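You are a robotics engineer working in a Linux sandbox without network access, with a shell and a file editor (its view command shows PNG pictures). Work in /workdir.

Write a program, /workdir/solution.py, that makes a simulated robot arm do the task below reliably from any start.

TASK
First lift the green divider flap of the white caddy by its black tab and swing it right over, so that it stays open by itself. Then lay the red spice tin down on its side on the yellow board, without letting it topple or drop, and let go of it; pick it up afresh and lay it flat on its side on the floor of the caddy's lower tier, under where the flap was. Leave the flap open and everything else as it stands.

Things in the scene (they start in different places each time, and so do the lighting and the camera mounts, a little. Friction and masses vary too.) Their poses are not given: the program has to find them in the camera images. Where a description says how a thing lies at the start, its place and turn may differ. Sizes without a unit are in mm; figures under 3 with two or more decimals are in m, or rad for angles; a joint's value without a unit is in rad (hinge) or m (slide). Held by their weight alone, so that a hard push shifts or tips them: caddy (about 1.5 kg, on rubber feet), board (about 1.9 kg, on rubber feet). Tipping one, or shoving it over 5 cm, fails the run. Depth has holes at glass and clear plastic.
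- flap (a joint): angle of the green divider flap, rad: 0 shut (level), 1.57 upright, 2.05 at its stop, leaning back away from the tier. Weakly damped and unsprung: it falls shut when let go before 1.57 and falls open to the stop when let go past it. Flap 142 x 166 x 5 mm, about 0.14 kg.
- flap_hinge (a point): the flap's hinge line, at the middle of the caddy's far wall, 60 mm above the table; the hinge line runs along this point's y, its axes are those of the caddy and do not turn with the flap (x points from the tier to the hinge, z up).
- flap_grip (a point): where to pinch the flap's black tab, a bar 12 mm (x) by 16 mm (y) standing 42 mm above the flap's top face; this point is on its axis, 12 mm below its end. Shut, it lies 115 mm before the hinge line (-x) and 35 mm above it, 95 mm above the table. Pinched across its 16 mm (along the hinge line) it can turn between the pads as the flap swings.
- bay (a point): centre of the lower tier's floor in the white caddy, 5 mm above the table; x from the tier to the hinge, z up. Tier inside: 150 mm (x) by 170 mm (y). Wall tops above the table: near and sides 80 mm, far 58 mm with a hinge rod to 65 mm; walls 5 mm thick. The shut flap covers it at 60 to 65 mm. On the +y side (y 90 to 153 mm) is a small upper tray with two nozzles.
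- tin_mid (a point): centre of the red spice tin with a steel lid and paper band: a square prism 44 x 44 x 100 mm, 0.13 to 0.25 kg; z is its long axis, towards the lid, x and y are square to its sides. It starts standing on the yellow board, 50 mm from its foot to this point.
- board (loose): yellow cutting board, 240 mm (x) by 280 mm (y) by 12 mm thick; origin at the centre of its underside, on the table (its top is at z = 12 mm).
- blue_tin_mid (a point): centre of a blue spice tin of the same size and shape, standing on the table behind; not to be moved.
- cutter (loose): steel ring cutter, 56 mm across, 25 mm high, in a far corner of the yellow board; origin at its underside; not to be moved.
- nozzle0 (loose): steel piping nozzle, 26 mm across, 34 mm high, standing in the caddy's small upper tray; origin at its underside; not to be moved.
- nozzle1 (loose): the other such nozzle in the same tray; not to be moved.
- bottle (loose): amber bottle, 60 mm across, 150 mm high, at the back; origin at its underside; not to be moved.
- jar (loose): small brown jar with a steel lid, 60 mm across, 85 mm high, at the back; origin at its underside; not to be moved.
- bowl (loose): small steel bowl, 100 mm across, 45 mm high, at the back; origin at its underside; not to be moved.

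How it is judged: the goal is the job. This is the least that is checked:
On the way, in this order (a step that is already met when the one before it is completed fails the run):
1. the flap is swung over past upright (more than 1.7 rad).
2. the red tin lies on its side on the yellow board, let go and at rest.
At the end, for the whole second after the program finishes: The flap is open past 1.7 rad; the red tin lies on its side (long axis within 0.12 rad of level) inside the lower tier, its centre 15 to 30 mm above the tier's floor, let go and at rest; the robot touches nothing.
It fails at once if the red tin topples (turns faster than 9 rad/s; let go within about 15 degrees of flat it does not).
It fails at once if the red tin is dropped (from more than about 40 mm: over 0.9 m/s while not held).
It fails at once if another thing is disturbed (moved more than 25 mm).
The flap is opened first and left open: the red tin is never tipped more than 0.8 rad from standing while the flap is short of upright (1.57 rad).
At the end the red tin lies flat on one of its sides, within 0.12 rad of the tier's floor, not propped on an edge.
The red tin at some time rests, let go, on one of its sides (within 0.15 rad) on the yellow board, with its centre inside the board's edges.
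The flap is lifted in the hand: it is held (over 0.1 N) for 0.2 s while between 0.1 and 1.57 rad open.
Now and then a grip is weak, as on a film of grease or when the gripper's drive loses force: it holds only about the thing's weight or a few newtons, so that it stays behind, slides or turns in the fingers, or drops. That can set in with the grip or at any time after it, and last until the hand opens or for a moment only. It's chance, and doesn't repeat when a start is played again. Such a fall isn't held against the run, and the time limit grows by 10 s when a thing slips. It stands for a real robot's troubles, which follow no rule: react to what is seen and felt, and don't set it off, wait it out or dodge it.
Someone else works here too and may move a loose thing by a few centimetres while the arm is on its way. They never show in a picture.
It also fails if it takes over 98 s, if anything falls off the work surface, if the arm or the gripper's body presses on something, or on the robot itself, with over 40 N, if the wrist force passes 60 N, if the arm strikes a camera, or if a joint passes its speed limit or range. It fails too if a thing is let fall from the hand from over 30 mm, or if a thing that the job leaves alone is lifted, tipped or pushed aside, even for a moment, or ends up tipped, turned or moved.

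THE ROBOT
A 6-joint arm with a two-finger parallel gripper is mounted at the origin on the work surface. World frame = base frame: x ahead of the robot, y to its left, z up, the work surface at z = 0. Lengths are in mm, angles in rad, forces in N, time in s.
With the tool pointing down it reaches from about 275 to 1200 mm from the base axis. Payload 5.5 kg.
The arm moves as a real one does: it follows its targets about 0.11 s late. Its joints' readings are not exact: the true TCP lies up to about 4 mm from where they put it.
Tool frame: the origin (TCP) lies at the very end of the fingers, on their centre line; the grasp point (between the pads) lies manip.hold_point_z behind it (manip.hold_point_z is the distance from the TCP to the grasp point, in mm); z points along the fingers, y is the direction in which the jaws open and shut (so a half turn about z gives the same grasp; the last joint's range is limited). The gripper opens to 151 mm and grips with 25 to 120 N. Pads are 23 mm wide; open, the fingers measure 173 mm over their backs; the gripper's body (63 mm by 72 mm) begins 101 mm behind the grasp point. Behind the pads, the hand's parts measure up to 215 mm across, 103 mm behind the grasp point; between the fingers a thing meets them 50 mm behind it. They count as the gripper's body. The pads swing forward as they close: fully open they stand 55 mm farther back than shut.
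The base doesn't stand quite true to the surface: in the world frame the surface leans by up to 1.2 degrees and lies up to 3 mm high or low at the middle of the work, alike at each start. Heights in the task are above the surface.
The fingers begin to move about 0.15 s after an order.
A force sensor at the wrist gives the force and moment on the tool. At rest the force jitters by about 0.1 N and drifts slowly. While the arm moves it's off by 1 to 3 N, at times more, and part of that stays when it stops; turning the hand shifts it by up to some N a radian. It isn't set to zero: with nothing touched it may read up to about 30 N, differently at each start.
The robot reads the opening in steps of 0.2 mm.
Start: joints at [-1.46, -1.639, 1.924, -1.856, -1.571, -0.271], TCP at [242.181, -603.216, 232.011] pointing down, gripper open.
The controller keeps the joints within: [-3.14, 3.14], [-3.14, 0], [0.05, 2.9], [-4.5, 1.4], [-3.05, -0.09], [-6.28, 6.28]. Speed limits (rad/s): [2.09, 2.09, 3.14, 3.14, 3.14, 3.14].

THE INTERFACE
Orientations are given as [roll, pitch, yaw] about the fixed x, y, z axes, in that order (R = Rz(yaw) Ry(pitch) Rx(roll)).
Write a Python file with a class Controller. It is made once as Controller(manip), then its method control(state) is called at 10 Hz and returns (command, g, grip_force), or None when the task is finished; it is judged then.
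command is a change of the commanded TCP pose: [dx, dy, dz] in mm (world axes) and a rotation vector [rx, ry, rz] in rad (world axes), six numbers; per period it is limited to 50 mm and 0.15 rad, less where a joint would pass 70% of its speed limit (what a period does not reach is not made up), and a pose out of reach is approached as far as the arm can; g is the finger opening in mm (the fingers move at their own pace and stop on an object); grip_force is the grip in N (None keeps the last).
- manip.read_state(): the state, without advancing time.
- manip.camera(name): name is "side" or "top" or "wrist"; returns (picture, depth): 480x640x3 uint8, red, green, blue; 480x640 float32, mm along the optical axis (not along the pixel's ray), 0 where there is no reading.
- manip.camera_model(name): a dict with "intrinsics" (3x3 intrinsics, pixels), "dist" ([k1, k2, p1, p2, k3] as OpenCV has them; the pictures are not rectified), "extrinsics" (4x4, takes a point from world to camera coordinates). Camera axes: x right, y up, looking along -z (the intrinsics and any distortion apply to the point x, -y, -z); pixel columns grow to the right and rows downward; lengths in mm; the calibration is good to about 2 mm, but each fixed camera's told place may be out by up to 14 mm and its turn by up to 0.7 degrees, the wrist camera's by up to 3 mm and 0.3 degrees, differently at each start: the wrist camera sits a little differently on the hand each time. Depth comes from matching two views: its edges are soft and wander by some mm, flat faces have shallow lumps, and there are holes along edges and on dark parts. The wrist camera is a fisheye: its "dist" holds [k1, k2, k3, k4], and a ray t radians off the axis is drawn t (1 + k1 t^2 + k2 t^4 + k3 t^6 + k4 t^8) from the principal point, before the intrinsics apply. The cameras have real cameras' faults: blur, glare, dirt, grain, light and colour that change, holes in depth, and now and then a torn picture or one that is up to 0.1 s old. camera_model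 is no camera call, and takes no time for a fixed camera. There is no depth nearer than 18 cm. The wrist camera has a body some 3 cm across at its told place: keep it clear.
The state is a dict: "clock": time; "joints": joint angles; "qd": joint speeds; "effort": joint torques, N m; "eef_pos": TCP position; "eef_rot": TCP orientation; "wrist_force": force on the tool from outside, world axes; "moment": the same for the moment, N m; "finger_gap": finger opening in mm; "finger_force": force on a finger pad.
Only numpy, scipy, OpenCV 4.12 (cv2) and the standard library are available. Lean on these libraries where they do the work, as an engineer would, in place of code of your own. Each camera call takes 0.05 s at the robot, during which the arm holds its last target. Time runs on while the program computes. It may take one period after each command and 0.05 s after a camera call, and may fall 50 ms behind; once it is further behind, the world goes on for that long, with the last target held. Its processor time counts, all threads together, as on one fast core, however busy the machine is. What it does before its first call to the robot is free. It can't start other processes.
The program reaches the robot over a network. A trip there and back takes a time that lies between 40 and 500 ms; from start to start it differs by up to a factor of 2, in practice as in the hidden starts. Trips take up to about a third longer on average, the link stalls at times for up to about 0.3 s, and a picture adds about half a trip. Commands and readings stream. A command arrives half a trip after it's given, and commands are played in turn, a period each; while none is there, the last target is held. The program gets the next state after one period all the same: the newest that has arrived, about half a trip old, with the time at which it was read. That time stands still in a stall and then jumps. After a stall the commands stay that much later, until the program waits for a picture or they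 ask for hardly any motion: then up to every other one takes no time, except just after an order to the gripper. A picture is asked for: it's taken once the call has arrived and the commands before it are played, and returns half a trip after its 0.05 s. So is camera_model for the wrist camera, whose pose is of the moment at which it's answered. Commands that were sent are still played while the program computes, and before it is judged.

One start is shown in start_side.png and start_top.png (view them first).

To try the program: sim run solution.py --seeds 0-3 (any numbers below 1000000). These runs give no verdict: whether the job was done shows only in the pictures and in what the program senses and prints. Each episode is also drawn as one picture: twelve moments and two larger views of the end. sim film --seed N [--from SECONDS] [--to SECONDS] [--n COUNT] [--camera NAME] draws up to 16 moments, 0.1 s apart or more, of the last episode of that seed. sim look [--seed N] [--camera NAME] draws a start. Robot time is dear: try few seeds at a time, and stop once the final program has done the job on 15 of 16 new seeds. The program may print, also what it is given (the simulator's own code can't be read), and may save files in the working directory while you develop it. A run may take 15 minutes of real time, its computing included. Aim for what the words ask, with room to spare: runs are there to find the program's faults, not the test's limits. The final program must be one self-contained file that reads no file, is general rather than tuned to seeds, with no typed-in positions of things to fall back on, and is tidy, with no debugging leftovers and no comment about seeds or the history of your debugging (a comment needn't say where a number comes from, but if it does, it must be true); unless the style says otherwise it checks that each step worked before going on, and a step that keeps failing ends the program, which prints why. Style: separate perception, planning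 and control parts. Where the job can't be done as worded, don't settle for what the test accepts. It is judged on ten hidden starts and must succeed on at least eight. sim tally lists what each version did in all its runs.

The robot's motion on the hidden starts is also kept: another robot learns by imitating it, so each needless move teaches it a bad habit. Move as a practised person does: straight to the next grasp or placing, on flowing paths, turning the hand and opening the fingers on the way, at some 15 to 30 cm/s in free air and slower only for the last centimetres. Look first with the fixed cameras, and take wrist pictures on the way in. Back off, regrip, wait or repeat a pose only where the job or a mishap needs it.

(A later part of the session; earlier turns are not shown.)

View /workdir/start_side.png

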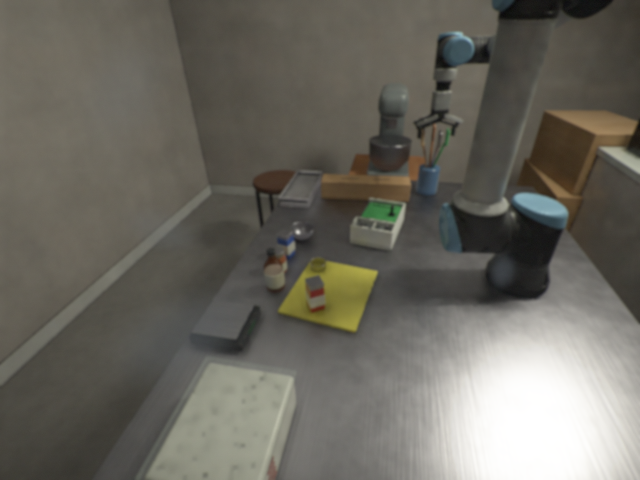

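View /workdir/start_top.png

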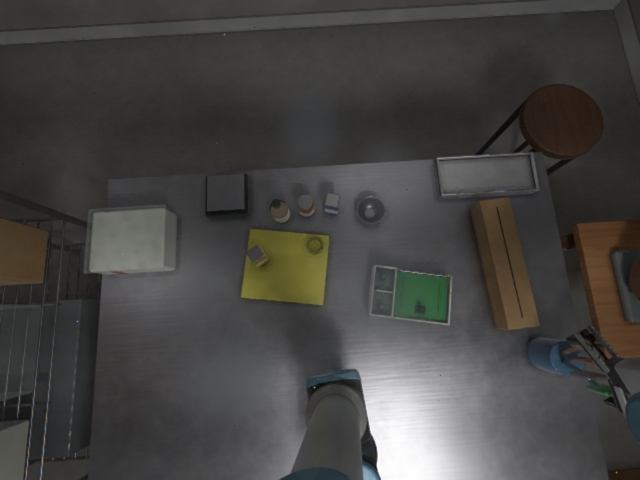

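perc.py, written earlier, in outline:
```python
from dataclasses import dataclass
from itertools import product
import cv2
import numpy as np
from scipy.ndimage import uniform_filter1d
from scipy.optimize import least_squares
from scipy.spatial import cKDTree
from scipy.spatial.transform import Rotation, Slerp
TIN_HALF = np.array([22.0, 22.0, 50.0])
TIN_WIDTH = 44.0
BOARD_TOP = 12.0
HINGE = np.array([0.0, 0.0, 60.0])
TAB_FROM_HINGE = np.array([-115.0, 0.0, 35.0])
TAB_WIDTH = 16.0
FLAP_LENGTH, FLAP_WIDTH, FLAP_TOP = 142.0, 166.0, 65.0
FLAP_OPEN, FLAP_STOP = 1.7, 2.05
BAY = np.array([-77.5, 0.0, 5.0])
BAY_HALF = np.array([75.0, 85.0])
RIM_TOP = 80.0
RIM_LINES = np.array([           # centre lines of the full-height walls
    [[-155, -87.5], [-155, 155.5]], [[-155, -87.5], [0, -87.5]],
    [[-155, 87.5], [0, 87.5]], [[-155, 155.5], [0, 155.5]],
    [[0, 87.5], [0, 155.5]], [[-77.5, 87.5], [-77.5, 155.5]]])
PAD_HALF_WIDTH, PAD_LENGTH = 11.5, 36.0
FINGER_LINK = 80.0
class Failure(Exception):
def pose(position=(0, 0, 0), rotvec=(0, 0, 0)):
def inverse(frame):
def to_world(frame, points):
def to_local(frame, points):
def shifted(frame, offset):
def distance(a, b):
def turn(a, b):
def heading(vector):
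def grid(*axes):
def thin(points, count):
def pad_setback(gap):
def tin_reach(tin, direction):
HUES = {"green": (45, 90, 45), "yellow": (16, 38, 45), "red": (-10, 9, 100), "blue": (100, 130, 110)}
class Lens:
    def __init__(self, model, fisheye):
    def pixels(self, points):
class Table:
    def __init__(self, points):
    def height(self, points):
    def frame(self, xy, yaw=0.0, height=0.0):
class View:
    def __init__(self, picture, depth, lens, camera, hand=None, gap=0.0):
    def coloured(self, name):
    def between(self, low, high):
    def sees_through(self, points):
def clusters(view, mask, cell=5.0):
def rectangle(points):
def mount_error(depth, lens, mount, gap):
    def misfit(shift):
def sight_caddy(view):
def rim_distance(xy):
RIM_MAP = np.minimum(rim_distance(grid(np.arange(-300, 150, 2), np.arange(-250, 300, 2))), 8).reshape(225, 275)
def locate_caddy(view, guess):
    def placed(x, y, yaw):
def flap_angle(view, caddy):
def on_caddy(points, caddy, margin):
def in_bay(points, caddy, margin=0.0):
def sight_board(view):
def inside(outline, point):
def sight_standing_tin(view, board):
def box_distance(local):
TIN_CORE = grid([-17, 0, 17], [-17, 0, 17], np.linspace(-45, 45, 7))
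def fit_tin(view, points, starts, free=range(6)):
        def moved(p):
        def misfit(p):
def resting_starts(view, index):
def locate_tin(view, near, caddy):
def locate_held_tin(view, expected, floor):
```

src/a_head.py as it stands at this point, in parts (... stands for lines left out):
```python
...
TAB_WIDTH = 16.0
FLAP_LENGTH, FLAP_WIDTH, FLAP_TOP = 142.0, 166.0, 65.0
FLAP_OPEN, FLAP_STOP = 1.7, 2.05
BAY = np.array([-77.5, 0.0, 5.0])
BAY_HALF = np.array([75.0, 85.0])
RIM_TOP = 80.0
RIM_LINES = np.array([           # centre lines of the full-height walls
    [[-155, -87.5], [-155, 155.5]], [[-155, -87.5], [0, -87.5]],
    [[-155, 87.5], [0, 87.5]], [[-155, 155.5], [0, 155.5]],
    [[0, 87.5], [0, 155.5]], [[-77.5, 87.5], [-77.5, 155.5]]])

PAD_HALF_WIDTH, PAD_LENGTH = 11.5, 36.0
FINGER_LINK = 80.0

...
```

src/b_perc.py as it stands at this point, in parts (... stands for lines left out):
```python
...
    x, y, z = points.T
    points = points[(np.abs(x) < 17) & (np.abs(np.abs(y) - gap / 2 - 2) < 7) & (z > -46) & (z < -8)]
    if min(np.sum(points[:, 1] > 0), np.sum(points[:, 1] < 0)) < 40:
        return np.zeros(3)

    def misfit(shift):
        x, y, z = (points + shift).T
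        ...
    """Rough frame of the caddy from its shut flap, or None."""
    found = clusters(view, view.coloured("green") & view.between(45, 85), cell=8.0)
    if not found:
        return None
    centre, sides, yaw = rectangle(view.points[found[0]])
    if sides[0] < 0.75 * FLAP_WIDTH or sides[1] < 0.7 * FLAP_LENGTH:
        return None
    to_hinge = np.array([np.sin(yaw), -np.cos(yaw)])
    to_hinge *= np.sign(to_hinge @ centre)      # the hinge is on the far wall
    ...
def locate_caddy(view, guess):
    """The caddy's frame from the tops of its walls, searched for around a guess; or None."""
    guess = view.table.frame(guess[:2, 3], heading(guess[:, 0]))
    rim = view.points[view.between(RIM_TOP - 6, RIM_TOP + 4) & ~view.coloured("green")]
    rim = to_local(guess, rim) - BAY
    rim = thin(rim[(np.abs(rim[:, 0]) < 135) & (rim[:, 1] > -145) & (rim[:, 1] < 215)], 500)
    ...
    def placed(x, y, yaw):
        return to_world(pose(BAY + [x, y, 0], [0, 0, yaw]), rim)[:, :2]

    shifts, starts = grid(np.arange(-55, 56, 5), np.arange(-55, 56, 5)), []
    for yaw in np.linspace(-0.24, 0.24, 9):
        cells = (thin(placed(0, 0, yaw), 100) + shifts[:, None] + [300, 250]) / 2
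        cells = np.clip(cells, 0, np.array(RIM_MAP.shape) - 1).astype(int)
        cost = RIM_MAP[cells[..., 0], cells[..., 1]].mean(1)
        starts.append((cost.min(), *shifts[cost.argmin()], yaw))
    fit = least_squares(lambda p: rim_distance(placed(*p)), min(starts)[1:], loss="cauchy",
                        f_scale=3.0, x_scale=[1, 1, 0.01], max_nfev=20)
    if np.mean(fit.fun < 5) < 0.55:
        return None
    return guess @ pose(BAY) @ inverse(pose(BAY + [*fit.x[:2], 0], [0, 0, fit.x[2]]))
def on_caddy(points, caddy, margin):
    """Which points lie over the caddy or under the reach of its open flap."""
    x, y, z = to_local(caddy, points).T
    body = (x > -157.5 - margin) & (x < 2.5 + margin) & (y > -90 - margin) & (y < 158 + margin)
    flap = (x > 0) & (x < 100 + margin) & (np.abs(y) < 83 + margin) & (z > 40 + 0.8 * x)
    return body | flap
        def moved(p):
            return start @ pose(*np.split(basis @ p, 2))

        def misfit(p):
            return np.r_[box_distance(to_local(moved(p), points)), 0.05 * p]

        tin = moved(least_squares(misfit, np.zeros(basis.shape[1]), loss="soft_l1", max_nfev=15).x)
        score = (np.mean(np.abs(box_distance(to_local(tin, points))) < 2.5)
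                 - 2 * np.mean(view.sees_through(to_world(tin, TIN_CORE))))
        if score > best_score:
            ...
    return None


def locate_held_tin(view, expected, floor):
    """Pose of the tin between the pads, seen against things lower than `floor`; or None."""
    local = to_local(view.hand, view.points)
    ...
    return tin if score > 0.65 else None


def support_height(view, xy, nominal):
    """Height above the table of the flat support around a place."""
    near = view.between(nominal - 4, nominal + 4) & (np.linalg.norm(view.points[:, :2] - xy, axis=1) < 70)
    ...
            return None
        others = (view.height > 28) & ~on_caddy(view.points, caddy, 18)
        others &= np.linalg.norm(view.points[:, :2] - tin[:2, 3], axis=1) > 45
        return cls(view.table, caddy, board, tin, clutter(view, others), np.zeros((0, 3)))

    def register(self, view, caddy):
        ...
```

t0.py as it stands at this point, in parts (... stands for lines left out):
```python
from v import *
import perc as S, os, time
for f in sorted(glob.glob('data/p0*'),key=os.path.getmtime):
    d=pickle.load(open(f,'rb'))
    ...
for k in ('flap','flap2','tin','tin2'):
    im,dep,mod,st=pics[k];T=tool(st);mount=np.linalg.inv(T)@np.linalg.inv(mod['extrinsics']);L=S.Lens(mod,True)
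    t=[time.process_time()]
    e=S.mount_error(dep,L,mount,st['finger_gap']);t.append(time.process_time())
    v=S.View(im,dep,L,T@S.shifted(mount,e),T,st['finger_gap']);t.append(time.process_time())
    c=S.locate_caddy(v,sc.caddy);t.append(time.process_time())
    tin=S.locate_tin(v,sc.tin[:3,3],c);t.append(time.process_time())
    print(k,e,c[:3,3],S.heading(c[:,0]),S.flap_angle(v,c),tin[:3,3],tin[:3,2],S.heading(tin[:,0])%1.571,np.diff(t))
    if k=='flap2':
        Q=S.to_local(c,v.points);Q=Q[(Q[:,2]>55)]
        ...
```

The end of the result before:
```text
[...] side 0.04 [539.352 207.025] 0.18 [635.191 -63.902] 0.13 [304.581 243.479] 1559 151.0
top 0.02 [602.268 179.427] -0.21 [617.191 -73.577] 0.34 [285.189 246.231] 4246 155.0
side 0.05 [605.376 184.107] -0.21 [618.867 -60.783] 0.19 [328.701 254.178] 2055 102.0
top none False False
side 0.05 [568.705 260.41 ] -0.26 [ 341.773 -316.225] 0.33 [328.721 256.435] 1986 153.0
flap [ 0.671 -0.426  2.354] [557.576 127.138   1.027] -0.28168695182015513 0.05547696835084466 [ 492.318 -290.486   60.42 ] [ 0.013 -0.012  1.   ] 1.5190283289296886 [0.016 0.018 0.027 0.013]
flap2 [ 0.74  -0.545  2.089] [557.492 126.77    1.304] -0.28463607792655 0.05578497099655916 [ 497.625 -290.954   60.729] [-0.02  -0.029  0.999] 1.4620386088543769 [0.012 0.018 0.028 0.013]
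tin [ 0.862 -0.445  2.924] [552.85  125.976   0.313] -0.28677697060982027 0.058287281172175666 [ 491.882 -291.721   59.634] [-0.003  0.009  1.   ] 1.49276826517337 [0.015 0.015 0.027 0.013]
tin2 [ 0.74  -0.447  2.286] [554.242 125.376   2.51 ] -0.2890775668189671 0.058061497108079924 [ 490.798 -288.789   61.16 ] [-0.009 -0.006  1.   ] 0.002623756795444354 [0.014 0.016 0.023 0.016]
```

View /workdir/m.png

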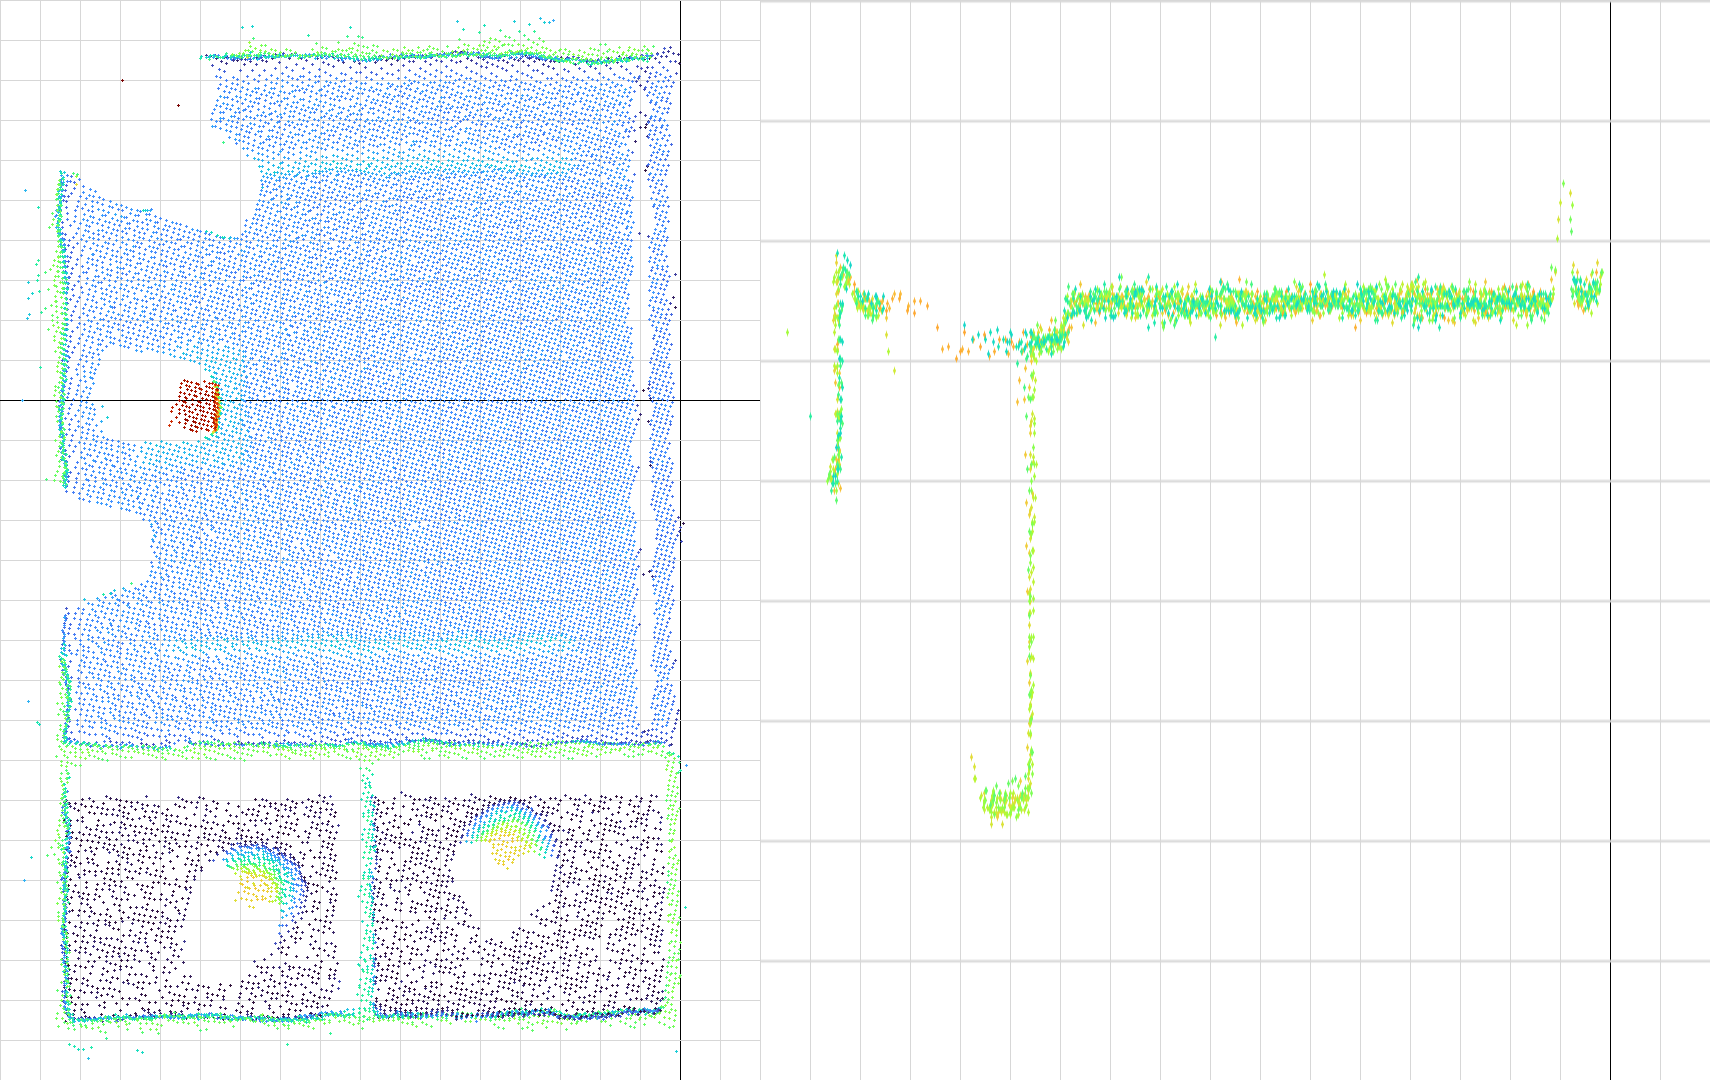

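```bash
cd /workdir; python3 - <<'E'
import re
h=open('src/a_head.py').read()
h=h.replace("BAY = np.array([-77.5, 0.0, 5.0])","BAY = np.array([-72.0, 0.0, 5.0])")
a=h.index("RIM_TOP = 80.0");b=h.index("PAD_HALF_WIDTH,")
h=h[:a]+'''RIM_TOP, WALL = 80.0, 5.0
RIM_LINES = BAY[:2] + np.array([     # centre lines of the tall walls
    [[-77.5, -87.5], [-77.5, 155.5]], [[-77.5, -87.5], [77.5, -87.5]],
    [[-77.5, 87.5], [77.5, 87.5]], [[-77.5, 155.5], [77.5, 155.5]],
    [[77.5, 87.5], [77.5, 155.5]], [[0, 87.5], [0, 155.5]]])
BOTTLE_TOP = 150.0

'''+h[b:]
open('src/a_head.py','w').write(h)
p=open('src/b_perc.py').read()
p=p.replace("view.between(RIM_TOP - 6, RIM_TOP + 4)","view.between(RIM_TOP - 10, RIM_TOP + 4)")
p=p.replace('''    fit = least_squares(lambda p: rim_distance(placed(*p)), min(starts)[1:], loss="cauchy",
                        f_scale=3.0, x_scale=[1, 1, 0.01], max_nfev=20)
    if np.mean(fit.fun < 5) < 0.55:''','''    fit = least_squares(misfit, min(starts)[1:], loss="cauchy", x_scale=[1, 1, 0.01], max_nfev=25)
    if np.mean(np.abs(fit.fun) < 3) < 0.55:''')
p=p.replace('''    shifts, starts = grid(''','''    def misfit(p):
        beside, above = rim_distance(placed(*p)) - WALL / 2, rim[:, 2] + BAY[2] - RIM_TOP
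        return np.maximum(beside, above)

    shifts, starts = grid(''')
p=p.replace("(x > -157.5 - margin) & (x < 2.5 + margin)","(np.abs(x - BAY[0]) < 80 + margin)")
p=p.replace('''        return cls(view.table, caddy, board, tin, clutter(view, others), np.zeros((0, 3)))''','''        around = clutter(view, others)
        # The bottle's glass and dark cap may give no depth: then any slim, tall thing may be the bottle.
        slim = [index for index in clusters(view, others & (view.height > 50), cell=10.0)
                if rectangle(view.points[index])[1][0] < 170]
        if slim and max(view.height[index].max() for index in slim) < BOTTLE_TOP - 15:
            tall = around[(around[:, 2] > 50) & (cKDTree(view.points[np.concatenate(slim), :2]).query(around[:, :2])[0] < 10)]
            around = np.r_[around, tall * [1, 1, 0] + [0, 0, BOTTLE_TOP - 10], tall * [1, 1, 0] + [0, 0, BOTTLE_TOP - 30]]
        return cls(view.table, caddy, board, tin, around, np.zeros((0, 3)))''')
open('src/b_perc.py','w').write(p)
E
cat > src/c_plan.py <<'E'
# ----------------------------------------------------------------------------
# Planning
# ----------------------------------------------------------------------------

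PERIOD = 0.1
FREE_SPEED, CARRY_SPEED, NEAR_SPEED, TURN_SPEED = 280.0, 230.0, 110.0, 1.1

LINK_D = (180.7, 0.0, 0.0, 174.15, 119.85, 116.55)       # Denavit-Hartenberg table
LINK_A = (0.0, -612.7, -571.55, 0.0, 0.0, 0.0)
LINK_TWIST = (np.pi / 2, 0.0, 0.0, np.pi / 2, -np.pi / 2, 0.0)
ARM_BASE = pose(rotvec=[0, 0, np.pi])
ARM_TOOL = pose([0, 0, 282.5], [0, 0, -np.pi / 2])
JOINT_RANGE = np.array([[-3.14, 3.14], [-3.14, 0], [0.05, 2.9], [-4.5, 1.4], [-3.05, -0.09], [-6.28, 6.28]])
JOINT_SPEED = np.array([2.09, 2.09, 3.14, 3.14, 3.14, 3.14])

HAND_DOWN = pose(rotvec=[np.pi, 0, 0])
TAB_GAP, TAB_OVERLAP = 46.0, 12.0       # opening for the tab; how far the fingers reach past its grip point
SWING_TO, SWING_LEAN = 1.97, 0.6        # the flap's angle and the hand's lean when it is let go
TIN_GAPS = (74.0, 60.0)                 # openings for the tin: usual, and where room is short
TIN_HOLD = PAD_LENGTH / 2 + pad_setback(TIN_WIDTH)
PALM_ROOM = 40.0                        # how far the tin may reach behind the pads' centre
MAX_LEAN = 1.1
MARGINS = (20.0, 10.0, 3.0)             # clearances tried in turn

TIN_SHELL = grid([-22, 0, 22], [-22, 0, 22], np.linspace(-50, 50, 7))


def link(i, angle):
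    return pose([0, 0, LINK_D[i]], [0, 0, angle]) @ pose([LINK_A[i], 0, 0], [LINK_TWIST[i], 0, 0])


def joints_for(hand):
    """Joint angles for a hand pose (elbow up, wrist down, last joint within a half turn), or None."""
    flange = inverse(ARM_BASE) @ hand @ inverse(ARM_TOOL)
    wrist = flange[:3, 3] - LINK_D[5] * flange[:3, 2]
    radius = np.hypot(*wrist[:2])
    if radius < LINK_D[3] + 60:
        return None
    q1 = (heading(wrist) - np.arccos(LINK_D[3] / radius) + 1.5 * np.pi) % (2 * np.pi) - np.pi
    across = np.array([np.sin(q1), -np.cos(q1), 0]) @ flange[:3, :3]
    q5, q6 = -np.arccos(np.clip(across[2], -1, 1)), np.arctan2(across[1], -across[0])
    planar = inverse(link(0, q1)) @ flange @ inverse(link(4, q5) @ link(5, q6))
    upper, fore = LINK_A[1:3]
    cos3 = (planar[0, 3] ** 2 + planar[1, 3] ** 2 - upper ** 2 - fore ** 2) / (2 * upper * fore)
    if abs(cos3) > 1:
        return None
    q3 = np.arccos(cos3)
    q2 = (heading(planar[:, 3]) - np.arctan2(fore * np.sin(q3), upper + fore * cos3) + np.pi) % (2 * np.pi) - np.pi
    q4 = (heading(planar[:, 0]) - q2 - q3 + 1.5 * np.pi) % (2 * np.pi) - 1.5 * np.pi
    return np.array([q1, q2, q3, q4, q5, q6])


def hand_spheres(gap):
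    """Spheres (x, y, z, radius) in the tool frame that cover the fingers, body, camera and wrist."""
    back = pad_setback(gap)
    fingers = [[0, side * y, z, radius] for side in (-1, 1) for y, z, radius in (
        (gap / 2 + 4, -back - 8, 10), (gap / 2 + 4, -back - 24, 10), (gap / 2 + 8, -back - 42, 13),
        (gap / 2 + 13, -back - 66, 19), (gap / 4 + 22, -100, 24))]
    body = [[0, 0, z, 46] for z in (-150, -190, -230, -270)]
    return np.array(fingers + body + [[80, 5, -225, 28], [0, 0, -335, 55]], float)


def caddy_points(flap):
    """Points on the caddy's walls, tray and flap, in its frame."""
    lines = np.concatenate([np.linspace(a, b, 25) for a, b in RIM_LINES])
    walls = [np.c_[lines, np.full(len(lines), z)] for z in np.arange(RIM_TOP, 10, -15)]
    across = np.linspace(-FLAP_WIDTH / 2, FLAP_WIDTH / 2, 17)
    far_wall = grid([2], across, [20, 35, 50, 65])
    tray = grid(BAY[0] + np.arange(-70, 71, 14), np.arange(100, 150, 14), [85])
    leaf = np.r_[grid(np.linspace(-146, -4, 15), across, [2]), grid([TAB_FROM_HINGE[0]], [0], [15, 30, 45])]
    return np.concatenate(walls + [far_wall, tray, to_world(pose(HINGE, [0, flap, 0]), leaf)])


def between_poses(a, b, fraction):
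    rotvec = Rotation.from_matrix(b[:3, :3] @ a[:3, :3].T).as_rotvec()
    result = pose(rotvec=fraction * rotvec) @ a
    result[:3, 3] = a[:3, 3] + fraction * (b[:3, 3] - a[:3, 3])
    return result


def samples(a, b, spacing):
    count = int(max(distance(a, b), 200 * turn(a, b)) / spacing) + 2
    return [between_poses(a, b, fraction) for fraction in np.linspace(0, 1, count)]


def effort(a, b):
    """Rough time that the hand needs from one pose to another."""
    return distance(a, b) / FREE_SPEED + turn(a, b) / TURN_SPEED


def trajectory(start, legs):
    """One hand pose per period along (pose, speed) legs, with corners and ends rounded."""
    poses, times = [start], [0.0]
    for goal, speed in legs:
        path = samples(poses[-1], goal, 60.0)
        joints = [joints_for(hand) for hand in path]
        if any(q is None for q in joints):
            raise Failure("the path leaves the arm's reach")
        steps = np.abs(np.diff(np.unwrap(joints, axis=0), axis=0))
        for hand, step in zip(path[1:], steps):
            need = max(distance(poses[-1], hand) / speed, turn(poses[-1], hand) / TURN_SPEED,
                       np.max(step / JOINT_SPEED) / 0.55, 1e-3)
            poses.append(hand)
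            times.append(times[-1] + need)
    poses = np.array(poses)
    fine = PERIOD / 5
    clock = np.clip(np.arange(-0.24, times[-1] + 0.24 + PERIOD, fine), 0, times[-1])
    quats = Slerp(times, Rotation.from_matrix(poses[:, :3, :3]))(clock).as_quat()
    quats[1:] *= np.cumprod(np.sign(np.sum(quats[1:] * quats[:-1], axis=1)))[:, None]
    track = np.c_[np.transpose([np.interp(clock, times, poses[:, i, 3]) for i in range(3)]), quats]
    for width in (17, 9):
        track = uniform_filter1d(track, width, axis=0, mode="nearest")
    return [pose(row[:3], Rotation.from_quat(row[3:]).as_rotvec()) for row in track[5::5]][:-1] + [poses[-1]]


def tab_pose(caddy, angle=0.0):
    """Hand pose that pinches the tab at this flap angle; the hand leans over with the flap."""
    grip = to_world(pose(HINGE, [0, angle, 0]), TAB_FROM_HINGE)
    lean = SWING_LEAN * angle / SWING_TO
    return caddy @ pose(grip, [0, lean, 0]) @ HAND_DOWN @ pose([0, 0, TAB_OVERLAP])


def swing_angles():
    """The flap's angle in each period of the swing."""
    speed = np.minimum(np.minimum(np.arange(1, 25), np.arange(24, 0, -1)), 6)
    return SWING_TO * np.cumsum(speed) / speed.sum()


def backed_off(hand, length):
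    return hand @ pose([0, 0, -length])


def fingertips(hand, gap):
    return to_world(hand, grid([-PAD_HALF_WIDTH, PAD_HALF_WIDTH], [-gap / 2, gap / 2], [-pad_setback(gap)]))


def tin_in_hand(hand, tin):
    """The tin's pose in the tool frame once the pads have centred and squared it, y along the jaws."""
    local = inverse(hand) @ tin
    return pose(local[:3, 3] * [1, 0, 1], [0, np.arctan2(local[0, 2], local[2, 2]), 0])


def rolled_down(hand, tin, table, support):
    """Hand poses that ease a loosely hanging tin onto its lowest edge, then over onto a face."""
    corners = to_world(tin, grid([-1, 1], [0], [-1, 1]) * TIN_HALF)
    edge = corners[np.argmin(table.height(corners))]
    drop = (support - table.height(edge)) * table.up
    lever = to_world(hand, np.array([0, 0, -TIN_HOLD])) - edge
    sense = np.sign(np.cross(table.up, lever) @ tin[:3, 1])
    up = table.up @ tin[:3, :3]
    angle = (sense * np.arctan2(up[0], up[2])) % (np.pi / 2)
    path = [shifted(hand, drop + pose(rotvec=sense * part * tin[:3, 1])[:3, :3] @ lever - lever)
            for part in np.linspace(0, angle, 6)]
    return [p for p in path if table.height(fingertips(p, TIN_WIDTH)).min() > support + 2]


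@dataclass
class Grasp:
    hand: np.ndarray
    gap: float
    look: np.ndarray        # from where the wrist camera checks the tin before the hand goes in


class Planner:
    """Chooses hand poses and paths that keep clear of the scene as it is known now."""

    def __init__(self, scene):
        self.scene, self.table = scene, scene.table
        self.obstacles = cKDTree(np.r_[scene.around, scene.on_board, to_world(scene.caddy, caddy_points(scene.flap))])

    def clearance(self, hands, gap, held=None, loose_tin=False):
        """For each hand pose, the least distance from the hand and its load to an obstacle."""
        spheres = hand_spheres(gap)
        if held is not None:
            spheres = np.r_[spheres, np.c_[to_world(held, TIN_SHELL), np.zeros(len(TIN_SHELL))]]
        centres = np.array([to_world(hand, spheres[:, :3]) for hand in hands])
        room = self.obstacles.query(centres, distance_upper_bound=100.0)[0]
        if loose_tin:
            room = np.minimum(room, box_distance(to_local(self.scene.tin, centres.reshape(-1, 3))).reshape(room.shape))
        return (room - spheres[:, 3]).min(1)

    def reachable(self, hand):
        """Whether the arm takes this pose within its range, clear of things and of itself."""
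        q = joints_for(hand)
        if q is None or np.any(q < JOINT_RANGE[:, 0] + 0.2) or np.any(q > JOINT_RANGE[:, 1] - 0.2):
            return False
        frames = [ARM_BASE]
        for i in range(5):
            frames.append(frames[-1] @ link(i, q[i]))
        origins = np.array(frames)[:, :3, 3]
        upper_arm = np.linspace(origins[1], origins[2], 12) + LINK_D[3] * frames[1][:3, 2]
        trunk = np.r_[upper_arm, np.linspace(origins[0], origins[1], 4)]
        parts = np.r_[np.c_[origins[3:], np.full(3, 65.0)],
                      np.c_[to_world(hand, hand_spheres(80)[:, :3]), hand_spheres(80)[:, 3]]]
        return (np.min(cKDTree(trunk).query(parts[:, :3])[0] - parts[:, 3]) > 110
                and self.obstacles.query(origins[3:])[0].min() > 90)

    def route(self, start, goal, gap, held=None):
        """Waypoints from start to goal: straight if that is clear, else the shortest clear arch."""
        options = [[goal]]
        for rise, fractions in product((0, 25, 50, 90, 140), ((0.5,), (0.35, 0.7), (0.15, 0.85), (0.0, 1.0))):
            vias = [between_poses(start, goal, fraction) for fraction in fractions]
            for via in vias:
                via[2, 3] = max(start[2, 3], goal[2, 3]) + rise
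            options.append(vias + [goal])
        options.sort(key=lambda path: sum(distance(a, b) for a, b in zip([start] + path, path)))
        need = min(MARGINS[0], self.clearance([start, goal], gap, held, held is None).min() - 1)
        for path in options:
            hands = [hand for a, b in zip([start] + path, path) for hand in samples(a, b, 18.0)]
            if self.clearance(hands, gap, held, held is None).min() >= need:
                return path
        raise Failure("no clear path for the hand")

    def overview(self, hand, xy, height):
        """A pose above a place with the fingers pointing down, turned as the hand is now."""
        yaw = heading(hand[:, 1]) + np.pi / 2
        while self.clearance([self.table.frame(xy, yaw, height) @ HAND_DOWN], TIN_GAPS[0])[0] < MARGINS[0]:
            height += 20
        return self.table.frame(xy, yaw, height) @ HAND_DOWN

    def safe_height(self, point):
        """Height above the table that clears the walls around a point, if there are any."""
        return RIM_TOP + 22 if on_caddy(point[None], self.scene.caddy, 10)[0] else 0.0

    def lifted(self, hand, held):
        """The pose straight above a grasp from which the tin can be carried and turned."""
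        tin = hand @ held
        bottom = self.table.height(tin[:3, 3]) - tin_reach(tin, self.table.up)
        return shifted(hand, max(28.0, self.safe_height(tin[:3, 3]) - bottom) * self.table.up)

    def grasp_at(self, jaws, lean, gap):
        """The grasp of the tin with the jaws along an axis and the hand leaning about that axis."""
        tin, up = self.scene.tin, self.table.up
        down = jaws * (up @ jaws) - up
        z = pose(rotvec=lean * jaws)[:3, :3] @ down / np.linalg.norm(down)
        hand = np.eye(4)
        hand[:3, :3] = np.c_[np.cross(jaws, z), jaws, z]
        hand[:3, 3] = tin[:3, 3] + z * (TIN_HOLD - max(3.0, tin_reach(tin, z) - PALM_ROOM))
        top = self.table.height(tin[:3, 3]) + tin_reach(tin, up)
        rise = max(top + 16, self.safe_height(tin[:3, 3])) - self.table.height(fingertips(hand, gap)).min()
        return Grasp(hand, gap, backed_off(hand, rise / -(z @ up)))

    def grasp(self, hand, to_board):
        """The handiest grasp of the tin that also lets it be put where it goes next."""
        tin = self.scene.tin
        standing = self.scene.tin_slope() > np.pi / 4
        leans = (0.79, 0.62, 0.96, 0.0) if standing else (0.0, 0.25, 0.5)
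        axes = [sign * tin[:3, i] for i in (0, 1) for sign in (1, -1) if abs(tin[:3, i] @ self.table.up) < 0.75]
        for upright, margin, gap, lean in product((False, True), MARGINS, TIN_GAPS, leans):
            options = []
            for jaws, sign in product(axes, (1, -1) if lean else (1,)):
                grasp = self.grasp_at(jaws, sign * lean, gap)
                if self.reachable(grasp.hand) and self.clearance(samples(grasp.look, grasp.hand, 20), gap).min() > margin:
                    options.append((effort(hand, grasp.look), grasp))
            best, best_cost = None, np.inf
            for cost, grasp in sorted(options, key=lambda option: option[0]):
                if to_board and cost + 2.0 * standing < best_cost:
                    cost += self.on_board(grasp.hand, tin_in_hand(grasp.hand, tin), (margin,), upright)[1]
                    if cost < best_cost:
                        best, best_cost = grasp, cost
            if not to_board and options:
                return min(options, key=lambda option: option[0])[1]
            if best is not None:
                return best
        raise Failure("there is no room to grasp the tin")

    def resting(self, held, upright):
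        """Hand poses, relative to a place on a support, that rest the tin there on a side or an end."""
        result = []
        for angle in (0, np.pi) if upright else (np.pi / 2, -np.pi / 2):
            half = TIN_HALF[2] if upright else TIN_HALF[0]
            hand = pose([0, 0, half]) @ HAND_DOWN @ pose(rotvec=[0, angle, 0]) @ inverse(held)
            if -hand[2, 2] > np.cos(MAX_LEAN) and fingertips(hand, TIN_WIDTH)[:, 2].min() > 2.5:
                result.append(hand)
        return result

    def fits(self, hand, held, margin):
        return (self.clearance([hand], TIN_GAPS[0], held)[0] > margin) and self.reachable(hand)

    def on_board(self, hand, held, margins=MARGINS, upright=False):
        """The handiest hand pose that rests the tin on the board, and its cost; (None, inf) if none."""
        scene = self.scene
        centre = rectangle(scene.board)[0]
        here = (hand @ held)[:2, 3]
        spots = [xy for xy in [here, *(centre + grid(np.arange(-75, 76, 25), np.arange(-75, 76, 25)))]
                 if inside(scene.board, xy) > 70]
        yaw_now, bay = heading(hand[:, 1]) + np.pi / 2, to_world(scene.caddy, BAY)[:2]

        def to_bay(yaw):
            return (heading(scene.caddy[:, 0]) - yaw + np.pi / 2) % np.pi - np.pi / 2

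        options = []
        for rest, extra in product(self.resting(held, upright), (0, to_bay(yaw_now), -0.4, 0.4, -0.9, 0.9, -1.5, 1.5)):
            at_origin = self.table.frame([0, 0], yaw_now + extra, BOARD_TOP) @ rest
            turning = (turn(hand, at_origin) + 0.5 * abs(to_bay(yaw_now + extra))) / TURN_SPEED
            for xy in spots:
                travel = (np.linalg.norm(xy - here) + 0.5 * np.linalg.norm(xy - bay)) / FREE_SPEED
                options.append((turning + travel, at_origin, np.r_[xy, self.table.plane[:2] @ xy]))
        options.sort(key=lambda option: option[0])
        if options:
            places = [shifted(at_origin, offset) for _, at_origin, offset in options]
            for margin in margins:
                for first in range(0, len(places), 20):
                    room = self.clearance(places[first:first + 20], TIN_GAPS[0], held)
                    for i in first + np.flatnonzero(room > 1.5 * margin):
                        if self.reachable(places[i]):
                            return places[i], options[i][0]
        return None, np.inf

    def in_bay(self, hand, held):
        """The handiest hand pose that lays the tin in the middle of the lower tier, or None."""
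        places = [self.scene.caddy @ pose(BAY, [0, 0, yaw]) @ rest
                  for yaw in (0, np.pi) for rest in self.resting(held, False)]
        for place in sorted(places, key=lambda p: turn(hand, p)):
            way_in = samples(place, shifted(place, 100 * self.table.up), 20)
            if self.clearance(way_in, TIN_GAPS[1], held).min() > 8 and self.reachable(place):
                return place
        return None


E
cat > src/d_ctrl.py <<'E'
# ----------------------------------------------------------------------------
# Control
# ----------------------------------------------------------------------------

GRIP_FORCE = 25.0
BUMP_FORCE, TOUCH_FORCE = 14.0, 3.5
TAB_LOOK = 42.0             # the hand stands this far back from the tab for its picture
BOARD_HOVER = 32.0          # the tin's height above the board when it is checked in the hand
FLAP_TRIES, TIN_TRIES = 4, 7


class Arm:
    """Motion primitives; each is a generator that yields one command per period."""

    def __init__(self, state):
        self.state = state
        self.target = self.hand
        self.gap = state["finger_gap"]

    @property
    def hand(self):
        return pose(self.state["eef_pos"], Rotation.from_euler("xyz", self.state["eef_rot"]).as_rotvec())

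    @property
    def force(self):
        return np.array(self.state["wrist_force"])

    def holds(self, width):
        return abs(self.state["finger_gap"] - width) < 5

    def step(self, target):
        rotvec = Rotation.from_matrix(target[:3, :3] @ self.target[:3, :3].T).as_rotvec()
        command = np.r_[target[:3, 3] - self.target[:3, 3], rotvec]
        self.target = target
        yield command, self.gap, GRIP_FORCE

    def wait(self, condition, periods):
        """Hold still until the condition is met; False if it is not met in time."""
        for _ in range(periods):
            if condition():
                return True
            yield from self.step(self.target)
        return condition()

    def move(self, legs, gap=None, holding=None, guarded=False):
        """Follow (pose, speed) legs, setting the fingers on the way.

        Returns False, having stopped, if a held thing is lost or a guarded move meets something.
        """
        rest, path = self.force, trajectory(self.target, legs)
        for i, target in enumerate(path):
            if gap is not None and i >= min(4, len(path) // 3):
                self.gap = gap
            if guarded and np.linalg.norm(self.force - rest) > BUMP_FORCE:
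                yield from self.step(backed_off(self.hand, 2.0))
                return False
            if holding is not None and not self.holds(holding):
                for fraction in (0.6, 0.6):
                    yield from self.step(between_poses(self.target, target, fraction))
                return False
            yield from self.step(target)
        return True

    def settle(self):
        """Wait until the arm will be still at its target by the time a picture is taken."""
        def close():
            return distance(self.hand, self.target) < 2.5 and turn(self.hand, self.target) < 0.012

        yield from self.step(self.target)
        if not (yield from self.wait(close, 15)):
            self.target = self.hand

    def pinch(self, width):
        """Close the fingers; True if they hold something of this width."""
        self.gap, last = 0.0, dict(self.state)
        for _ in range(25):
            yield from self.step(self.target)
            now = self.state
            if now["finger_gap"] < width - 6:
                return False
            if now["clock"] > last["clock"]:
                if now["finger_force"] > 0.6 * GRIP_FORCE and self.holds(width):
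                    return True
                if now["finger_gap"] < width + 5 and abs(now["finger_gap"] - last["finger_gap"]) < 0.3:
                    return True
                last = dict(now)
        return False

    def release(self, gap):
        start = self.state["finger_gap"]
        self.gap = gap
        if not (yield from self.wait(lambda: self.state["finger_gap"] > min(start + 2, gap - 2), 30)):
            raise Failure("the fingers do not open")

    def touch_down(self, place, up, rest):
        """Creep down around a resting pose until the support is felt, leading the arm by under 1 mm."""
        def above(hand):
            return (hand[:3, 3] - place[:3, 3]) @ up

        for _ in range(25):
            if (self.force - rest) @ up > TOUCH_FORCE or above(self.hand) < -2.5:
                break
            lower = max(above(self.target) - 0.4, above(self.hand) - 0.9)
            yield from self.step(shifted(place, min(lower, above(self.target)) * up))
        self.target_height = above(self.hand)
        yield from self.step(shifted(place, (above(self.hand) + 0.1) * up))


class Eyes:
    """Takes pictures and turns them into views."""

    def __init__(self, manip, arm):
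        self.manip, self.arm = manip, arm
        model = manip.camera_model("wrist")
        self.lens = Lens(model, fisheye=True)
        self.mount = inverse(arm.hand) @ inverse(np.array(model["extrinsics"]))
        self.mount_errors = []

    def fixed(self, name):
        model = self.manip.camera_model(name)
        return View(*self.manip.camera(name), Lens(model, fisheye=False), inverse(np.array(model["extrinsics"])))

    def wrist(self, pads_free=True):
        yield from self.arm.settle()
        picture, depth = self.manip.camera("wrist")
        self.arm.state = self.manip.read_state()
        hand, gap = self.arm.hand, self.arm.state["finger_gap"]
        if pads_free and len(self.mount_errors) < 3:
            error = mount_error(depth, self.lens, self.mount, gap)
            if error is not None:
                self.mount_errors.append(error)
        mount = shifted(self.mount, np.mean(self.mount_errors or [np.zeros(3)], axis=0))
        return View(picture, depth, self.lens, hand @ mount, hand, gap)


class Job:
    """The task's steps, each checked before the next begins."""

    def __init__(self, manip, arm):
        self.arm, self.eyes = arm, Eyes(manip, arm)
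        self.scene = None
        self.way_out = []       # legs that lead the next move clear of where the hand is

    def run(self):
        self.survey()
        # The hand starts among tall things: it leaves upwards and out of its open side.
        self.way_out = [(self.arm.target @ pose([-40, 0, -50]), CARRY_SPEED)]
        yield from self.open_flap()
        laid = False
        for _ in range(TIN_TRIES):
            grasp = yield from self.inspect_tin(laid)
            laid = laid or self.scene.tin_lies_on_board()
            if grasp is None:
                print("done: the flap is open and the tin lies in the lower tier")
                return
            if (yield from self.pick(grasp)):
                yield from self.put(to_bay=not self.bound_for_board(laid))
        raise Failure("the tin could not be stowed in %d grasps" % TIN_TRIES)

    def survey(self):
        for name in ("top", "side", "top", "side"):
            self.scene = Scene.survey(self.eyes.fixed(name))
            if self.scene is not None:
                return
        raise Failure("the fixed cameras do not show the caddy, the board and the tin")

    def travel(self, goal, gap):
        """Move the empty hand to a pose in one flowing path."""
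        legs, self.way_out = self.way_out, []
        start = legs[-1][0] if legs else self.arm.target
        legs += [(via, FREE_SPEED) for via in Planner(self.scene).route(start, goal, gap)]
        yield from self.arm.move(legs, gap=gap)

    def open_flap(self):
        arm, scene = self.arm, self.scene
        look, registered = backed_off(tab_pose(scene.caddy), TAB_LOOK), False
        for _ in range(FLAP_TRIES + 1):
            yield from self.travel(look, TAB_GAP)
            view = yield from self.eyes.wrist()
            rough = sight_caddy(view)
            caddy = locate_caddy(view, scene.caddy if rough is None else rough)
            angle = None if caddy is None else flap_angle(view, caddy)
            if angle is None:
                print("the caddy is not in clear view: looking from higher up")
                look = shifted(look, [0, 0, 40])
                continue
            if not registered:
                scene.register(view, caddy)
                registered = True
            scene.caddy, scene.flap = caddy, angle
            if angle > FLAP_OPEN or (yield from self.swing_flap()):
                scene.flap = FLAP_STOP
                return
            print("the tab was not held: trying again")
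            yield from arm.release(TAB_GAP)
            out = backed_off(arm.target, 40)
            look = backed_off(tab_pose(caddy), 140)
            self.way_out = [(out, NEAR_SPEED), (shifted(out, [0, 0, max(0, look[2, 3] - out[2, 3])]), FREE_SPEED)]
        raise Failure("the flap could not be opened")

    def swing_flap(self):
        """Pinch the tab and carry it over, yielding to forces across its arc; True if held throughout."""
        arm, caddy = self.arm, self.scene.caddy
        rest, grip = arm.force, tab_pose(caddy)
        legs = [(backed_off(grip, TAB_LOOK - 10), FREE_SPEED), (grip, NEAR_SPEED)]
        if not ((yield from arm.move(legs, guarded=True)) and (yield from arm.pinch(TAB_WIDTH))):
            return False
        give = np.zeros(3)
        for angle in swing_angles():
            if not arm.holds(TAB_WIDTH):
                return False
            grip = tab_pose(caddy, angle)
            load = arm.force - rest
            along = np.cross(caddy[:3, 1], arm.hand[:3, 3] - to_world(caddy, HINGE))
            load -= along * (load @ along) / (along @ along)
            size = np.linalg.norm(load)
            if size > 3:
                give += load / size * min(0.03 * (size - 3), 0.5)
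            yield from arm.step(shifted(grip, give))
        yield from arm.step(arm.target)
        if not arm.holds(TAB_WIDTH):
            return False
        yield from arm.release(TAB_GAP)
        self.way_out = [(backed_off(arm.target, 55), CARRY_SPEED)]
        return True

    def bound_for_board(self, laid):
        return not laid or self.scene.tin_slope() > np.pi / 4

    def note_caddy(self, view):
        """Update the caddy's place and make sure that the flap is still open, if they are in view."""
        scene = self.scene
        if np.linalg.norm(view.hand[:2, 3] - to_world(scene.caddy, BAY)[:2]) < 150:
            caddy = locate_caddy(view, scene.caddy)
            scene.caddy = scene.caddy if caddy is None else caddy
        angle = flap_angle(view, scene.caddy)
        if angle is not None and angle < np.pi / 2:
            raise Failure("the flap has fallen shut")

    def inspect_tin(self, laid):
        """Bring the hand before the tin and look at it; the grasp to take, or None if it is stowed."""
        arm, scene = self.arm, self.scene
        for attempt in range(5):
            if scene.tin is not None and self.tin_known:
                grasp = Planner(scene).grasp(arm.target, self.bound_for_board(laid or scene.tin_lies_on_board()))
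                yield from self.travel(grasp.look, grasp.gap)
            else:
                look = Planner(scene).overview(arm.target, scene.tin[:2, 3] - [40 * attempt, 0], 150 + 40 * attempt)
                yield from self.travel(look, TIN_GAPS[0])
            view = yield from self.eyes.wrist()
            self.note_caddy(view)
            tin = locate_tin(view, scene.tin[:3, 3], scene.caddy)
            self.tin_known = tin is not None
            if tin is None:
                print("the tin is not where it was expected: searching")
                continue
            scene.note_tin(view, tin)
            if laid and scene.tin_lies_in_bay():
                return None
            grasp = Planner(scene).grasp(arm.target, self.bound_for_board(laid or scene.tin_lies_on_board()))
            if distance(arm.target, grasp.look) < 70 and turn(arm.target, grasp.look) < 0.6:
                return grasp
        raise Failure("the tin cannot be found")

    tin_known = True

    def pick(self, grasp):
        """Go in and close on the tin; True if it is in the hand."""
        arm = self.arm
        entry = between_poses(grasp.look, grasp.hand, 0.2)
        legs = [(entry, CARRY_SPEED), (backed_off(grasp.hand, 20), CARRY_SPEED * 0.7), (grasp.hand, NEAR_SPEED)]
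        if (yield from arm.move(legs, gap=grasp.gap, guarded=True)) and (yield from arm.pinch(TIN_WIDTH)):
            return True
        print("the tin was not grasped: trying again")
        yield from arm.release(grasp.gap)
        self.way_out = [(grasp.look, NEAR_SPEED)]
        return False

    def destination(self, held, to_bay):
        """Where the tin as it is held can be put: (hand pose, support height, hover height)."""
        planner, hand = Planner(self.scene), self.arm.target
        place = planner.in_bay(hand, held) if to_bay else None
        if place is not None:
            return place, BAY[2], RIM_TOP + 24 - BAY[2]
        for upright in (False, True):
            place = planner.on_board(hand, held, upright=upright)[0]
            if place is not None:
                return place, BOARD_TOP, BOARD_HOVER
        raise Failure("there is no place to put the tin down")

    def put(self, to_bay):
        """Carry the tin over the board or the tier, check how it sits in the hand, and set it down."""
        arm, scene = self.arm, self.scene
        held = tin_in_hand(arm.target, scene.tin)
        legs = [(Planner(scene).lifted(arm.target, held), NEAR_SPEED)]
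        place, support, hover = self.destination(held, to_bay)
        slips = 0
        for _ in range(4):
            start = legs[-1][0] if legs else arm.target
            over = shifted(place, hover * scene.table.up)
            legs += [(via, CARRY_SPEED) for via in Planner(scene).route(start, over, TIN_WIDTH, held)]
            if not (yield from arm.move(legs, holding=TIN_WIDTH)):
                return self.tin_lost(held)
            view = yield from self.eyes.wrist(pads_free=False)
            scene.table, legs = view.table, []
            self.note_caddy(view)
            seen = locate_held_tin(view, view.hand @ held, (RIM_TOP if support < BOARD_TOP else support) + 8)
            if not arm.holds(TIN_WIDTH):
                return self.tin_lost(held)
            if seen is not None:
                before, held = held, tin_in_hand(view.hand, seen)
                if abs(before[:3, 2] @ held[:3, 2]) < np.cos(0.2):
                    print("the tin has turned in the fingers")
                    slips += 1
            if slips >= 2 and support == BOARD_TOP:
                yield from self.ease_down(held)
                return
            place, new_support, hover = self.destination(held, to_bay and slips < 2)
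            over = shifted(place, hover * scene.table.up)
            if new_support == support and turn(arm.target, over) < 0.3 and distance(arm.target, over) < 70:
                break
            support = new_support
        else:
            raise Failure("the tin does not stay still in the hand")
        centre = (place @ held)[:2, 3]
        level = support_height(view, centre, support) - view.table.height((place @ held)[:3, 3]) \
            + tin_reach(place @ held, view.table.up)
        yield from self.set_down(shifted(place, level * view.table.up), held, hover)

    def set_down(self, place, held, hover):
        arm, up, rest = self.arm, self.scene.table.up, self.arm.force
        legs = [(shifted(place, (hover - 10) * up), CARRY_SPEED), (shifted(place, 20 * up), CARRY_SPEED * 0.7),
                (shifted(place, 6 * up), 70.0), (shifted(place, 1.0 * up), 25.0)]
        if (yield from arm.move(legs, holding=TIN_WIDTH, guarded=True)):
            yield from arm.touch_down(place, up, rest)
        elif not arm.holds(TIN_WIDTH):
            return self.tin_lost(held)
        yield from self.let_go(held)

    def ease_down(self, held):
        """Put down a tin that swings loosely between the pads."""
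        arm = self.arm
        path = rolled_down(arm.target, arm.target @ held, self.scene.table, BOARD_TOP)
        yield from arm.move([(hand, 45.0) for hand in path], holding=TIN_WIDTH, guarded=True)
        yield from self.let_go(held)
        self.tin_lost(held)

    def let_go(self, held):
        scene = self.scene
        scene.tin = self.arm.target @ held
        yield from self.arm.release(TIN_GAPS[1] if in_bay(scene.tin[:3, 3], scene.caddy) else TIN_GAPS[0])

    def tin_lost(self, held):
        """Note that the tin is somewhere below the hand and has to be looked for."""
        print("the tin has left the hand")
        hand = self.arm.hand
        self.scene.tin = self.scene.table.frame((hand @ held)[:2, 3], 0.0, -TIN_HALF[2])
        self.tin_known = False
        self.way_out = [(shifted(self.arm.target, [0, 0, max(20.0, 140 - hand[2, 3])]), CARRY_SPEED)]


class Controller:
    def __init__(self, manip):
        self.manip = manip
        self.arm = self.steps = None

    def control(self, state):
        if self.steps is None:
            self.arm = Arm(state)
            self.steps = Job(self.manip, self.arm).run()
        self.arm.state = state
        try:
            return next(self.steps, None)
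        except Failure as reason:
            print("stopped:", reason)
            return None
E
sed -i 's/        return np.zeros(3)\n\n    def misfit(shift)//' src/b_perc.py
python3 - <<'E'
p=open('/workdir/src/b_perc.py').read()
p=p.replace("< 40:\n        return np.zeros(3)","< 40:\n        return None")
open('/workdir/src/b_perc.py','w').write(p)
E
cat > src/z_dbg.py <<'E'

import pickle as _pk, os as _os, builtins as _b, traceback as _tb, time as _t
np.set_printoptions(precision=2,suppress=True,linewidth=160)
_C=Controller
_L={'log':[],'pics':[],'ev':[],'clock':0}
def print(*a):
    _b.print('%.1f'%_L['clock'],*a); _L['ev'].append((_L['clock'],' '.join(map(str,a))))
class _M:
    def __init__(s,m): s.m=m
    def __getattr__(s,k): return getattr(s.m,k)
    def camera(s,n):
        r=s.m.camera(n); _L['pics'].append([n,r[0],r[1].astype(np.float16) if 0 else r[1],s.m.read_state()]); return r
    def camera_model(s,n):
        r=s.m.camera_model(n); _L['model_'+n]=r; return r
def _wrap(name,fmt):
    f=globals()[name]
    def g(*a,**k):
        r=f(*a,**k); _L['ev'].append((_L['clock'],name+' '+(str(r) if r is None else fmt(r,a)))); return r
    globals()[name]=g
_wrap('mount_error',lambda r,a:str(r))
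_wrap('locate_caddy',lambda r,a:'%s %.3f'%(r[:3,3],heading(r[:,0])))
_wrap('flap_angle',lambda r,a:'%.2f'%r)
_wrap('fit_tin',lambda r,a:'%s z%s score %.2f'%(r[0][:3,3],r[0][:3,2],r[1]))
_wrap('locate_held_tin',lambda r,a:'d%s turn %.3f'%(to_local(a[0].hand,r[:3,3])-to_local(a[0].hand,a[1][:3,3]),turn(r,a[1])))
_wrap('support_height',lambda r,a:'%.1f'%r)
_td=Arm.touch_down
def _td2(s,place,up,rest):
    yield from _td(s,place,up,rest); _L['ev'].append((_L['clock'],'touch at %.1f F %s'%((s.hand[:3,3]-place[:3,3])@up,s.force-rest)))
Arm.touch_down=_td2
class Controller(_C):
    def __init__(s,m): _C.__init__(s,_M(m))
    def control(s,st):
        _L['clock']=st['clock']
        try: r=_C.control(s,st)
        except Exception: print(_tb.format_exc()); r=None
        if r is not None and 'INJECT' in globals(): r=INJECT(s,st,r)
        _L['log'].append((st,s.arm.target,None if r is None else r[1]))
        if r is None:
            fn='/workdir/data/r_%d_%d.pkl'%(_t.time(),_os.getpid()); _pk.dump(_L,open(fn,'wb')); _b.print(fn)
        return r
E
cat > build.sh <<'E'
cd /workdir; cat src/a_head.py src/b_perc.py src/c_plan.py src/d_ctrl.py > solution.py; cat solution.py src/z_dbg.py > dbg.py
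E
sh build.sh; sed -i 's/import perc as S/import solution as S/' t0.py; cat >> t0.py <<'E'
print(S.joints_for(tool(d['state'])),d['state']['joints'])
for f in sorted(glob.glob('data/p0*'),key=os.path.getmtime):
    d=pickle.load(open(f,'rb'))
    for c in ('top','side'):
        im,dep,mod=d[c];v=S.View(im,dep,S.Lens(mod,False),np.linalg.inv(mod['extrinsics']));sc=S.Scene.survey(v)
        if sc: break
    t=time.process_time()
    r0=S.Planner(sc).route(tool(d['state'])@S.pose([-40,0,-50]),S.backed_off(S.tab_pose(sc.caddy),42),46)
    sc.flap=2.05;P=S.Planner(sc);h=S.backed_off(S.tab_pose(sc.caddy,1.97),55)
    g=P.grasp(h,True);r=P.route(h,g.look,74);tr=S.trajectory(h,[(x,280) for x in r]);t=time.process_time()-t
    held=S.tin_in_hand(g.hand,sc.tin);pl,c=P.on_board(g.hand,held)
    print('%.2f'%t,len(r0),len(r),len(tr),g.gap,g.hand[:3,3],'z',g.hand[:3,2],'camup %.1f'%g.hand[2,0],'place',pl[:3,3],pl[:3,2],S.joints_for(g.hand),S.joints_for(pl))
E
OMP_NUM_THREADS=1 python3 t0.py | tail -18
```

```text
side 0.05 [ 503.372 -269.018] -0.16 [528.585 170.58 ] 1.28 [295.879 248.252] 1851 152.0
top 0.03 [520.816 256.994] -0.08 [ 500.432 -138.938] 0.76 [287.792 246.96 ] 4173 155.0
side 0.05 [526.143 269.225] -0.07 [ 504.851 -115.866] 1.02 [301.596 249.843] 1979 137.0
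top 0.03 [ 659.83  -150.018] -0.13 [424.55  202.842] 1.16 [291.424 251.632] 4170 158.0
side 0.05 [ 666.656 -154.447] -0.22 [432.268 210.812] 1.00 [293.131 250.167] 1953 151.0
top 0.02 [ 620.373 -160.775] -0.07 [560.144 197.062] 1.20 [286.827 247.393] 4753 153.0
side 0.05 [ 613.066 -163.316] -0.12 [545.597 201.245] 1.15 [296.125 247.629] 2013 146.0
top 0.03 [544.512 219.86 ] 0.16 [638.975 -64.553] 0.03 [287.855 246.668] 4204 160.0
side 0.05 [533.94  206.047] 0.18 [635.191 -63.902] 0.13 [304.581 243.479] 1559 151.0
top 0.03 [596.888 180.569] -0.21 [617.191 -73.577] 0.34 [285.189 246.231] 4246 155.0
side 0.05 [599.998 185.256] -0.21 [618.867 -60.783] 0.19 [328.701 254.178] 2055 102.0
top none False False
side 0.05 [563.395 261.842] -0.26 [ 341.773 -316.225] 0.33 [328.721 256.435] 1986 153.0
flap [ 0.671 -0.426  2.354] [550.595 129.045   0.974] -0.2834364066599723 0.055910640889293636 [ 492.318 -290.486   60.42 ] [ 0.013 -0.012  1.   ] 1.5190283289296886 [0.015 0.017 0.042 0.013]
flap2 [ 0.74  -0.545  2.089] [550.721 129.218   1.254] -0.2911455474255563 0.05629937241935286 [ 497.625 -290.954   60.729] [-0.02  -0.029  0.999] 1.4620386088543769 [0.014 0.017 0.033 0.015]
tin [ 0.862 -0.445  2.924] [546.513 128.865   0.276] -0.2921175063640156 0.05717895182158849 [ 491.882 -291.721   59.634] [-0.003  0.009  1.   ] 1.49276826517337 [0.017 0.016 0.042 0.015]
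tin2 [ 0.74  -0.447  2.286] [547.426 127.923   2.479] -0.27841666292090733 0.05836398519708509 [ 490.798 -288.789   61.16 ] [-0.009 -0.006  1.   ] 0.002623756795444354 [0.016 0.019 0.058 0.02 ]
[ 2.224  2.972  1.489  0.251 -1.571 -2.87 ] [-1.46  -1.639  1.924 -1.856 -1.571 -0.271]
Traceback (most recent call last):
  File "/workdir/t0.py", line 33, in <module>
    g=P.grasp(h,True);r=P.route(h,g.look,74);tr=S.trajectory(h,[(x,280) for x in r]);t=time.process_time()-t
  File "/workdir/solution.py", line 764, in grasp
    raise Failure("there is no room to grasp the tin")
solution.Failure: there is no room to grasp the tin
```

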